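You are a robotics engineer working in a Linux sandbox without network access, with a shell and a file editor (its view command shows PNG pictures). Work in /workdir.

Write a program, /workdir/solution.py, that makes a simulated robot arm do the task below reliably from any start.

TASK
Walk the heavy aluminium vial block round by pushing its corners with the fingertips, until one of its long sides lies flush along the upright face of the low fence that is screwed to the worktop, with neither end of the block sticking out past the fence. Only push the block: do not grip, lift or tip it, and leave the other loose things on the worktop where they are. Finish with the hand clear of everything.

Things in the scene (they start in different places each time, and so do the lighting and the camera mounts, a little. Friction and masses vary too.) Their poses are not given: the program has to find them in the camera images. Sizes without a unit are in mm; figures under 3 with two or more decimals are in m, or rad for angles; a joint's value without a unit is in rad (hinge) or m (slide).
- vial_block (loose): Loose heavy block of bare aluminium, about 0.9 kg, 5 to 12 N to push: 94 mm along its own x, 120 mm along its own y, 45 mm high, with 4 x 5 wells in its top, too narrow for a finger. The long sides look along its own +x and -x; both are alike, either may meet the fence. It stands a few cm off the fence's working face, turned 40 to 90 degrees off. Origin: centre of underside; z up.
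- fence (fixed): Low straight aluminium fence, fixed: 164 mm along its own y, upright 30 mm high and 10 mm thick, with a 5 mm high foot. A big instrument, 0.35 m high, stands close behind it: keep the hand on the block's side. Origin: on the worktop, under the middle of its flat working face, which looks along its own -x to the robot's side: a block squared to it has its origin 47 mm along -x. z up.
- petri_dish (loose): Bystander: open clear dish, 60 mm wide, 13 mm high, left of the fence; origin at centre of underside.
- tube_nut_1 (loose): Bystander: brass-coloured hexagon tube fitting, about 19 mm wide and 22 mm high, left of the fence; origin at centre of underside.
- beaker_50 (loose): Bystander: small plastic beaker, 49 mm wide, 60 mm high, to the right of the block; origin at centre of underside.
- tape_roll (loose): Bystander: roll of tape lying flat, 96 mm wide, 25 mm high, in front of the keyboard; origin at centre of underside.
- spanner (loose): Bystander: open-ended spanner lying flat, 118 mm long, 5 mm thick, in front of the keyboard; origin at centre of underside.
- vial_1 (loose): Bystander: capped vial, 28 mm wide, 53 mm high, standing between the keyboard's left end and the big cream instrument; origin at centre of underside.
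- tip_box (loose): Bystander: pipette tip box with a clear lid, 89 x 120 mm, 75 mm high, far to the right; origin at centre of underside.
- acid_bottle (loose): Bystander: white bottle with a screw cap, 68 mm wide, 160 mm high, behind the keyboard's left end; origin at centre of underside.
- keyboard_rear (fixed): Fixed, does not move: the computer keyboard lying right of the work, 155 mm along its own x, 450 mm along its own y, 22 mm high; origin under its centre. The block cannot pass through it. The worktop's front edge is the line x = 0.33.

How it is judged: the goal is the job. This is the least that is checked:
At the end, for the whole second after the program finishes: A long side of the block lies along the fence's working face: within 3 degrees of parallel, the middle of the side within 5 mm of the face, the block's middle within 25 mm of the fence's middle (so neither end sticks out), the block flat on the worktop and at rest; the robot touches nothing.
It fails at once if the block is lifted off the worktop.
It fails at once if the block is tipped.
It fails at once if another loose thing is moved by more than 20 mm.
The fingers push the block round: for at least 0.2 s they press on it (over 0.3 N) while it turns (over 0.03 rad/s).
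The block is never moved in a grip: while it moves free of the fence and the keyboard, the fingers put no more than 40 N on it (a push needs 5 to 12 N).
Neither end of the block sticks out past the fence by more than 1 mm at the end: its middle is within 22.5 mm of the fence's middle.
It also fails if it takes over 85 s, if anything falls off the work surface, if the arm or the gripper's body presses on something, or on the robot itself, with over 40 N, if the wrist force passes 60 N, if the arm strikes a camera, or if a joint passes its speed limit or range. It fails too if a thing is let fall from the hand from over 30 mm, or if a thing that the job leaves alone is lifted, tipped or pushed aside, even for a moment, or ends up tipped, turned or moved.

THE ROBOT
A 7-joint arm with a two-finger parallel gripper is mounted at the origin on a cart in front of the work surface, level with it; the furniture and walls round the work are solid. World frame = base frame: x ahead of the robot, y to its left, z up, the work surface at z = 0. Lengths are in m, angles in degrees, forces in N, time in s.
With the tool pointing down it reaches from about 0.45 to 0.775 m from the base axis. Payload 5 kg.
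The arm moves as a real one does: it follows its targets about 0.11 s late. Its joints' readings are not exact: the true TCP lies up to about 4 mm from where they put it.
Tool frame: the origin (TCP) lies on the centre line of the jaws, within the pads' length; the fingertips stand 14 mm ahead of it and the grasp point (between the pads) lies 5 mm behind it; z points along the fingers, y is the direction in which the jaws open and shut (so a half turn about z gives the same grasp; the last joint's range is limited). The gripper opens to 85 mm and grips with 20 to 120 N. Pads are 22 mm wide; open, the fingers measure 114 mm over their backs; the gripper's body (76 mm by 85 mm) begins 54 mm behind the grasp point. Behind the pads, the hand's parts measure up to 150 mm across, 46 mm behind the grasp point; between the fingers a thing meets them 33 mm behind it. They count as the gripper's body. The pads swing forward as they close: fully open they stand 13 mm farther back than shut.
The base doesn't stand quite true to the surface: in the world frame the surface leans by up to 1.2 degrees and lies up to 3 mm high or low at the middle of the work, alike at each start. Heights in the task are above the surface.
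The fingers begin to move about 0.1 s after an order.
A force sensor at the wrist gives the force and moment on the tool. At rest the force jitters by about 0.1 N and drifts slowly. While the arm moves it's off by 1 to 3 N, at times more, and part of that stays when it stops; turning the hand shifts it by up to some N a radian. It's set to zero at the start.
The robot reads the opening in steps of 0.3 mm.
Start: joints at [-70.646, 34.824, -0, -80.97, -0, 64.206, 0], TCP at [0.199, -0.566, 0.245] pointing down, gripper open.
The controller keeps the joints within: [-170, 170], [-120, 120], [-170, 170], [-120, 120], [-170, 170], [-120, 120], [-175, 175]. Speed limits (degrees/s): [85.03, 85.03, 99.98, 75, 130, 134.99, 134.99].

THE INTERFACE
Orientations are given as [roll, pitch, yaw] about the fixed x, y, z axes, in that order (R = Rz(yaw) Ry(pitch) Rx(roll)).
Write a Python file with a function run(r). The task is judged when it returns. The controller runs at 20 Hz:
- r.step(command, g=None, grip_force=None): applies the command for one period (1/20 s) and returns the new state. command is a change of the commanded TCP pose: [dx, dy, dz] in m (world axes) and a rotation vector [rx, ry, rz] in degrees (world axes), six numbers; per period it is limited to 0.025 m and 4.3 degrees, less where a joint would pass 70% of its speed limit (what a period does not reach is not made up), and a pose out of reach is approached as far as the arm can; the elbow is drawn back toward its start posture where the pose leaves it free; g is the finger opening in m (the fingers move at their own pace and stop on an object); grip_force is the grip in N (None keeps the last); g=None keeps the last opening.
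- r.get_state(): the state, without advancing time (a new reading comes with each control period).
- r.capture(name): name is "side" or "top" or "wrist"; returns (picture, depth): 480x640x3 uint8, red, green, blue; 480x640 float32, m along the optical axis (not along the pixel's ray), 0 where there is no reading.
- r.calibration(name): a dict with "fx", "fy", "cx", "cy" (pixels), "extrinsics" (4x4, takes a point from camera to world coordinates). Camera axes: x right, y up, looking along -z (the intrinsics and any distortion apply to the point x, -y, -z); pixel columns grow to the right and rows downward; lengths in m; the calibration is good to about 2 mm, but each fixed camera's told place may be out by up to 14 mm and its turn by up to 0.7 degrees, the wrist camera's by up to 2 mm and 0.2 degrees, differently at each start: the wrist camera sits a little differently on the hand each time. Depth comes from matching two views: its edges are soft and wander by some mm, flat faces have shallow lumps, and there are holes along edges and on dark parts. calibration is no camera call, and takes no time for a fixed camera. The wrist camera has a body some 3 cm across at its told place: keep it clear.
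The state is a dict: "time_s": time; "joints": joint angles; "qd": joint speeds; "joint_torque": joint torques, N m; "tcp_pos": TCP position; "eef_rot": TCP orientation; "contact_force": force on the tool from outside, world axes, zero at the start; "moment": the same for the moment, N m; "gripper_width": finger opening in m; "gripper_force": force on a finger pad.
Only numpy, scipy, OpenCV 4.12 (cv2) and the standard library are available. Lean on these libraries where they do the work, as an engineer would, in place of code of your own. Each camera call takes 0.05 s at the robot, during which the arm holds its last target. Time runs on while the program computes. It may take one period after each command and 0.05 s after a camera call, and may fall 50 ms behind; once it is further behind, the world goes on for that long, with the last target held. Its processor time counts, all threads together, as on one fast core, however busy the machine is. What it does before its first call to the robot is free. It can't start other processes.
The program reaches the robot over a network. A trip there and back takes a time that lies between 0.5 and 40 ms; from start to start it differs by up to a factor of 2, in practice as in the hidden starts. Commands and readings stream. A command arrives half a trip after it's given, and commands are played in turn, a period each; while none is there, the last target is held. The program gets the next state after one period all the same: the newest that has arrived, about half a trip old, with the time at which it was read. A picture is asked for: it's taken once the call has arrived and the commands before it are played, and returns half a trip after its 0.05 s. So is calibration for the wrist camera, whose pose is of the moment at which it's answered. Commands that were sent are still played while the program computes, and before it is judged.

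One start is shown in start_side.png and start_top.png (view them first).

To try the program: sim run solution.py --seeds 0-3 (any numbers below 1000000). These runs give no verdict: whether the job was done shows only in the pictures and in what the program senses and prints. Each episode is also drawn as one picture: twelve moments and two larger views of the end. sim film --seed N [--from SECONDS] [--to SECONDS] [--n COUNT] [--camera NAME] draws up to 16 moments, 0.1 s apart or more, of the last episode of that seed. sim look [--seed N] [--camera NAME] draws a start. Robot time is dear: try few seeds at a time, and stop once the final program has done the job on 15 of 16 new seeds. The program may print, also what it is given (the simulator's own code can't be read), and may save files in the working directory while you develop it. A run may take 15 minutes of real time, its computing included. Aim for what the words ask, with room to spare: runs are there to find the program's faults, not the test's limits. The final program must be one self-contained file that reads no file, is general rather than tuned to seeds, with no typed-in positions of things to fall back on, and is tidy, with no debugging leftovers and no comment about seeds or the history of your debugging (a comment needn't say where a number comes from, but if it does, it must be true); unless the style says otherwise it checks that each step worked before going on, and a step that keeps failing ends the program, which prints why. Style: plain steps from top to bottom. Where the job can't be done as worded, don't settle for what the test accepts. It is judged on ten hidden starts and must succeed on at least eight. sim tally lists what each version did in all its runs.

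View /workdir/start_side.png

View /workdir/start_top.png

```bash
cd /workdir; ls -la; sim --help; sim run --help; sim look --help; nproc; python3 -c "import matplotlib; print(1)"
```

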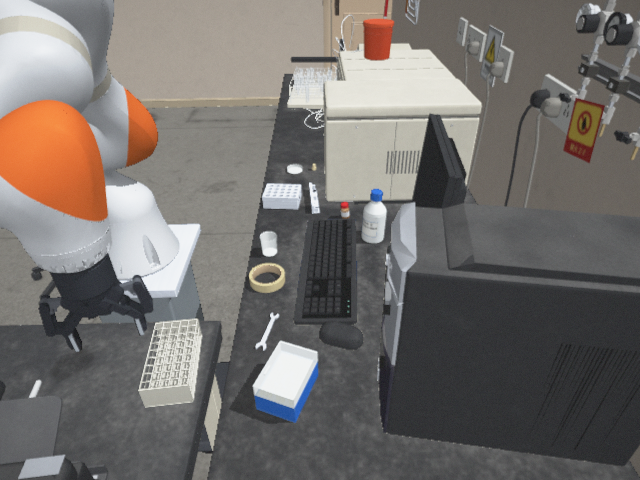

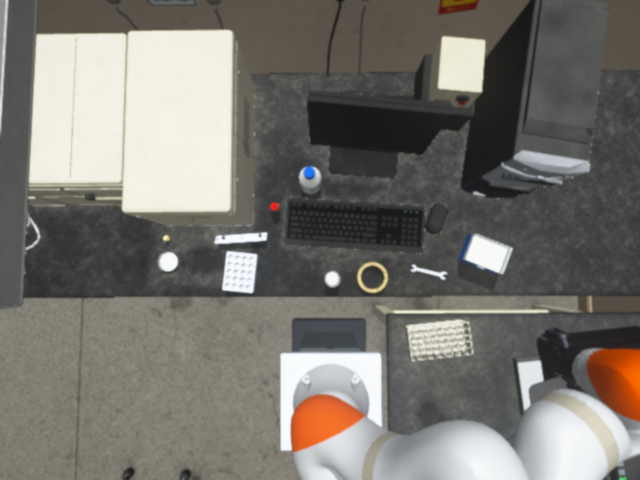

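```text
total 828
drwxr-xr-x  3 agent agent   4096 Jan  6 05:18 .
drwxr-xr-x 23 root  root    4096 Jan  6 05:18 ..
drwxr-xr-x  2 agent agent   4096 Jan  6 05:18 pics
-rw-r--r--  1 agent agent 467871 Jan  1  1970 start_side.png
-rw-r--r--  1 agent agent 362061 Jan  1  1970 start_top.png
usage: sim [-h] {run,look,film,tally} ...

positional arguments:
  {run,look,film,tally}

options:
  -h, --help            show this help message and exit
usage: sim run [-h] [--seeds SEEDS] [--film] program

positional arguments:
  program

options:
  -h, --help     show this help message and exit
  --seeds SEEDS
  --film
usage: sim look [-h] [--seed SEED] [--camera CAMERA]

options:
  -h, --help       show this help message and exit
  --seed SEED
  --camera CAMERA
4
Traceback (most recent call last):
  File "<string>", line 1, in <module>
    import matplotlib; print(1)
    ^^^^^^^^^^^^^^^^^
ModuleNotFoundError: No module named 'matplotlib'
```

```bash
cd /workdir; mkdir -p data; cat > grab.py <<'E'
import numpy as np, pickle, time, os
def run(r):
    d={}
    for n in ("top","side","wrist"):
        d[n]=(r.capture(n), r.calibration(n))
    d['s']=r.get_state()
    print(d['s']); 
    for n in ("top","side","wrist"): print(n,d[n][1])
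    pickle.dump(d,open('data/g%d.pkl'%len(os.listdir('data')),'wb'))
E
sim run grab.py --seeds 0; sim tally; ls data pics; for s in 1 2 3; do sim look --seed $s --camera top; done
```

```text
seed 0: ran (1.46 s)
  peaks (forces smoothed over 0.04 s; joint_speed as a share of its limit): {'wrist_N': 0.03, 'joint_speed': 0.0}
  printed:
    {'time_s': 0.1583, 'joints': array([-7.06426509e+01,  3.48269401e+01,  2.62047067e-03, -8.09717823e+01,
           -1.69485033e-03,  6.42057527e+01, -2.21502237e-03]), 'qd': array([ 0.00895999,  0.04153213,  0.0188519 ,  0.02138122,  0.00540761,
            0.10755473, -0.01740417]), 'joint_torque': array([ 3.39293963e-01, -5.86995409e+01, -2.51208595e-01,  2.37311322e+01,
           -5.89277156e-01,  7.90052524e-02, -1.16958721e-02]), 'tcp_pos': array([ 0.19888262, -0.56604843,  0.24528552]), 'eef_rot': array([ 1.79999971e+02,  4.47500491e-03, -7.06375472e+01]), 'contact_force': array([-0.06278628,  0.05068433, -0.07611121]), 'moment': array([-0.00077302,  0.00027863,  0.00071876]), 'gripper_force': 0.0, 'gripper_width': 0.08552599999999999}
    top {'fx': 415.035934925165, 'fy': 415.035934925165, 'cx': 319.50681013337885, 'cy': 233.48789286373352, 'extrinsics': array([[-0.00298469,  0.99774489, -0.0670539 ,  0.45949866],
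           [-0.99991421, -0.0021225 ,  0.01292573,  0.05508385],
           [ 0.01275426,  0.06708672,  0.99766563,  1.35290629],
           [ 0.        ,  0.        ,  0.        ,  1.        ]])}
    side {'fx': 444.7229597740229, 'fy': 444.7229597740229, 'cx': 321.72742366698475, 'cy': 238.2017386915878, 'extrinsics': array([[ 0.99934809,  0.0359636 , -0.00316339,  0.51687004],
           [-0.0231173 ,  0.57014282, -0.82122029, -1.05968026],
           [-0.02773045,  0.82075806,  0.57060252,  0.78468153],
           [ 0.        ,  0.        ,  0.        ,  1.        ]])}
    wrist {'fx': 377.554459130531, 'fy': 377.554459130531, 'cx': 318.0263749362222, 'cy': 239.959967685526, 'extrinsics': array([[-9.43157239e-01,  3.15799756e-01,  1.03561267e-01,
             2.41137407e-01],
           [-3.32346731e-01, -8.95945515e-01, -2.94664698e-01,
            -6.36582875e-01],
           [-2.69787100e-04, -3.12333392e-01,  9.49972515e-01,
             3.72527247e-01],
           [ 0.00000000e+00,  0.00000000e+00,  0.00000000e+00,
             1.00000000e+00]])}
1 run
version 1, grab.py: 1 runs, on seeds 0; peak wrist force 0 N, highest fall 0 mm, largest shift of a thing to be left alone 0 mm
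The program as it stands hasn't run.
data:
g0.pkl

pics:
picture: /workdir/pics/look_1.png
picture: /workdir/pics/look_2.png
picture: /workdir/pics/look_3.png
```

```bash
cd /workdir; sim run grab.py --seeds 1-5 | grep -v '^  ' ; cat > v.py <<'E'
import pickle,numpy as np,cv2
def cloud(dep,c):
    v,u=np.mgrid[:480,:640]
    P=np.stack([(u-c['cx'])/c['fx']*dep,-(v-c['cy'])/c['fy']*dep,-dep],-1)
    return P@c['extrinsics'][:3,:3].T+c['extrinsics'][:3,3]
if __name__=="__main__":
  rows=[]
  for i in range(6):
    d=pickle.load(open(f'data/g{i}.pkl','rb'))
    (im,dep),c=d['top']
    P=cloud(dep,c)
    h=np.clip((P[...,2]+.02)/.1*255,0,255).astype('u1'); h=cv2.applyColorMap(h,cv2.COLORMAP_JET); h[dep==0]=0
    rows.append(np.vstack([cv2.resize(x[190:320,150:350],None,fx=2.6,fy=2.6,interpolation=cv2.INTER_NEAREST) for x in (im[...,::-1],h)]))
  cv2.imwrite('t.png',np.vstack([np.hstack(rows[:3]),np.hstack(rows[3:])]))
E
python3 v.py; ls pics
```

View /workdir/t.png

```text
seed 1: ran (1.46 s)
seed 2: ran (1.46 s)
seed 3: ran (1.46 s)
seed 4: ran (1.46 s)
seed 5: ran (1.46 s)
5 run
look_1.png
look_2.png
look_3.png
```

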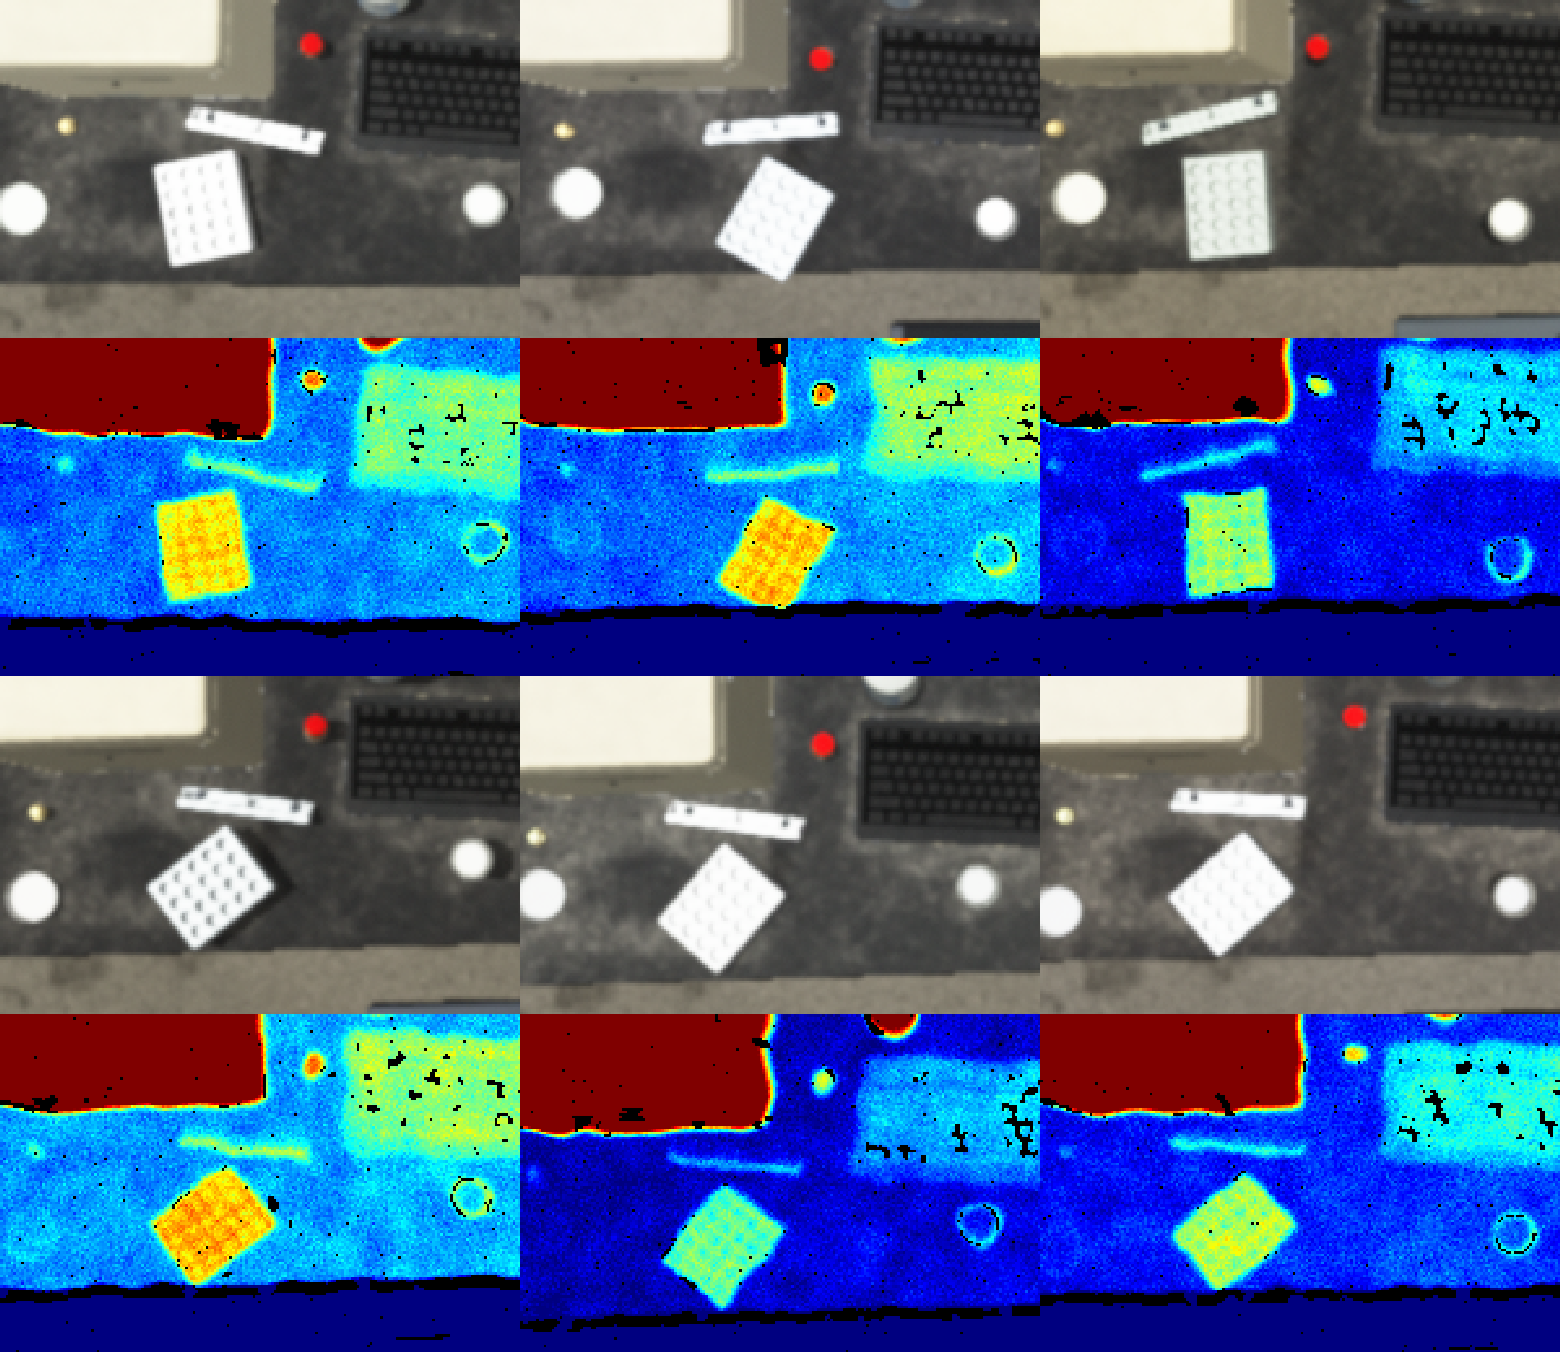

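```bash
cd /workdir; cat > v2.py <<'E'
from v import *
for i in range(6):
    d=pickle.load(open(f'data/g{i}.pkl','rb'))
    (im,dep),c=d['top']
    P=cloud(dep,c); g=im.min(2)
    m=(dep>0)&(P[...,0]>.35)&(P[...,0]<.53)&(abs(P[...,1]-.15)<.5)&(abs(P[...,2])<.04)&(g<110)
    Q=P[m]; k=np.ones(len(Q),bool)
    for t in (.02,.008,.005,.004):
        A=np.c_[Q[:,:2],np.ones(len(Q))]; w=np.linalg.lstsq(A[k],Q[k,2],rcond=None)[0]; k=abs(A@w-Q[:,2])<t
    H=P[...,2]-P[...,0]*w[0]-P[...,1]*w[1]-w[2]
    print(i,w.round(4))
    m=((g>150)&(dep>0)&(P[...,0]>.3)&(P[...,0]<.6)&(abs(P[...,1]-.2)<.4)&(H<.07)&(H>-.01)).astype('u1')
    n,L=cv2.connectedComponents(m)
    for j in range(1,n):
        if (L==j).sum()>150:
            q=P[L==j]; print('  ',np.round(np.hstack(cv2.minAreaRect((q[:,:2]*1000).astype('f4')))),np.median(H[L==j]).round(3))
    m=(dep>0)&(H>.3)&(H<.4)&(P[...,1]>.15)&(P[...,1]<.45)&(P[...,0]>.4)&(P[...,0]<.8)
    print('   inst',np.percentile(P[m][:,0],.5),np.percentile(P[m][:,1],.5), np.median(H[m]))
E
python3 v2.py
cat > grab2.py <<'E'
import numpy as np, pickle, os
from scipy.spatial.transform import Rotation as R
def run(r):
    s=r.get_state(); cur=np.r_[s['tcp_pos'],s['eef_rot'][2]]
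    def go(t,T):
        nonlocal cur
        n=int(T*20); a=cur.copy(); t=np.array(t)
        for i in range(1,n+1):
            u=i/n; u=u*u*(3-2*u); p=a+(t-a)*u; d=p-cur; cur=p
            s=r.step([*d[:3],0,0,d[3]],g=0)
        for i in range(6): s=r.step([0]*6)
        print(t,s['time_s'],s['tcp_pos'].round(4),s['eef_rot'].round(1),s['joints'].round(1),s['contact_force'].round(1))
    out=[]
    def snap(): out.append((r.capture('wrist'),r.calibration('wrist'),r.get_state(),r.capture('top'),r.capture('side')))
    go([.3,-.4,.28,-30],1.5); go([.42,-.1,.28,60],2); go([.40,.27,.24,178],3); snap()
    go([.40,.27,.16,178],1); snap()
    go([.40,.27,.10,178],1); snap()
    go([.33,.27,.10,178],1); snap()
    go([.31,.22,.10,178],1); snap()
    pickle.dump(out,open('data/w.pkl','wb'))
E
sim run grab2.py --seeds 1
```

```text
0 [ 0.0076 -0.0119  0.0053]
   [531. 270. 170.  31.  78.] 0.011
   [436. 332. 129. 106.  12.] 0.039
   [435. 560.  63.  61.  90.] 0.002
   [438. -13.  48.  44.  90.] 0.009
   inst 0.5725045009033496 0.24819452786402002 0.34173584430492443
1 [ 0.0172 -0.0228  0.0048]
   [511. 261.  30. 171.   4.] 0.009
   [399. 254. 104. 128.  60.] 0.04
   [434. 503.  62.  62.  89.] 0.005
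   [397. -21.  45.  45.  88.] 0.008
   inst 0.5618771497786873 0.240144776484918 0.33913912791144346
2 [ 0.0244 -0.008  -0.0165]
   [510. 368.  29. 168.  13.] 0.013
   [402. 344. 127. 102.   5.] 0.04
   [413. 532.  64.  61.  88.] 0.004
   [379.   0.  45.  43.  70.] 0.007
   inst 0.5521273560349265 0.2642187862990262 0.33890207877219886
3 [ 0.0128 -0.0098  0.0063]
   [527. 280. 172.  31.  81.] 0.01
   [423. 322. 103. 134.  37.] 0.039
   [450.  -8.  43.  44.  43.] 0.008
   [418. 547.  59.  62.  44.] 0.005
   inst 0.570659312973397 0.25130733218629175 0.34244162072178314
4 [ 0.0324 -0.0147 -0.0225]
   [520. 304. 174.  31.  80.] 0.005
   [412. 321. 107. 133.  48.] 0.039
   [428.   5.  45.  44.  88.] 0.009
   [437. 544.  61.  62.  65.] 0.001
   [ 396. -128.   93.   93.   44.] 0.016
   inst 0.5560453145166484 0.25132482963358754 0.3353228147223995
5 [ 0.0135 -0.0153 -0.0057]
   [527. 332. 173.  31.  86.] 0.009
   [413. 339. 106. 133.  41.] 0.039
   [ 400. -152.   93.   90.   46.] 0.016
   [404. -14.  41.  46.  43.] 0.005
   [397. 560.  64.  59.  89.] 0.004
   inst 0.5639337819694663 0.24660367872901967 0.33918471147243723
seed 1: ran (14.68 s)
  peaks (forces smoothed over 0.04 s; joint_speed as a share of its limit): {'wrist_N': 0.96, 'joint_speed': 0.26}
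  printed:
    [  0.3   -0.4    0.28 -30.  ] 1.8 [ 0.3    -0.4001  0.2801] [180.  -0. -30.] [-59.8  20.7   8.5 -97.6  -3.4  62.  -20.3] [0.7 1.  0.1]
    [ 0.42 -0.1   0.28 60.  ] 4.1 [ 0.42   -0.1     0.2801] [180.  -0.  60.] [ -33.2   13.    22.7 -108.7   -5.8   59.4  -68.1] [-0.8  3.1 -0. ]
    [  0.4    0.27   0.24 178.  ] 7.4 [0.4  0.27 0.24] [180.   0. 178.] [  11.4   23.5   28.4 -103.1  -13.1   56.7 -132.9] [-2.7  0.8  0. ]
    [4.00e-01 2.70e-01 1.60e-01 1.78e+02] 8.8583 [0.4  0.27 0.16] [180.   0. 178.] [  20.3   29.5   17.4 -106.6  -11.9   45.6 -134. ] [-2.8  0.9 -0. ]
    [4.00e-01 2.70e-01 1.00e-01 1.78e+02] 10.3167 [0.4  0.27 0.1 ] [-180.    0.  178.] [  25.2   35.5   11.2 -107.8  -10.6   37.7 -135.2] [-2.6  0.9  0.1]
    [3.30e-01 2.70e-01 1.00e-01 1.78e+02] 11.7667 [0.33 0.27 0.1 ] [-180.   -0.  178.] [  32.    30.5    8.8 -117.3   -8.3   32.8 -131.5] [-2.5  0.9 -0. ]
    [3.10e-01 2.20e-01 1.00e-01 1.78e+02] 13.225 [0.3294 0.2345 0.1016] [-179.3   -0.8  178. ] [  28.6   28.9    8.1 -120.    -7.3   32.7 -136.1] [-2.6  1.  -0.1]
seed 1 drawn, picture: /workdir/pics/film_7_1.png
1 run
```

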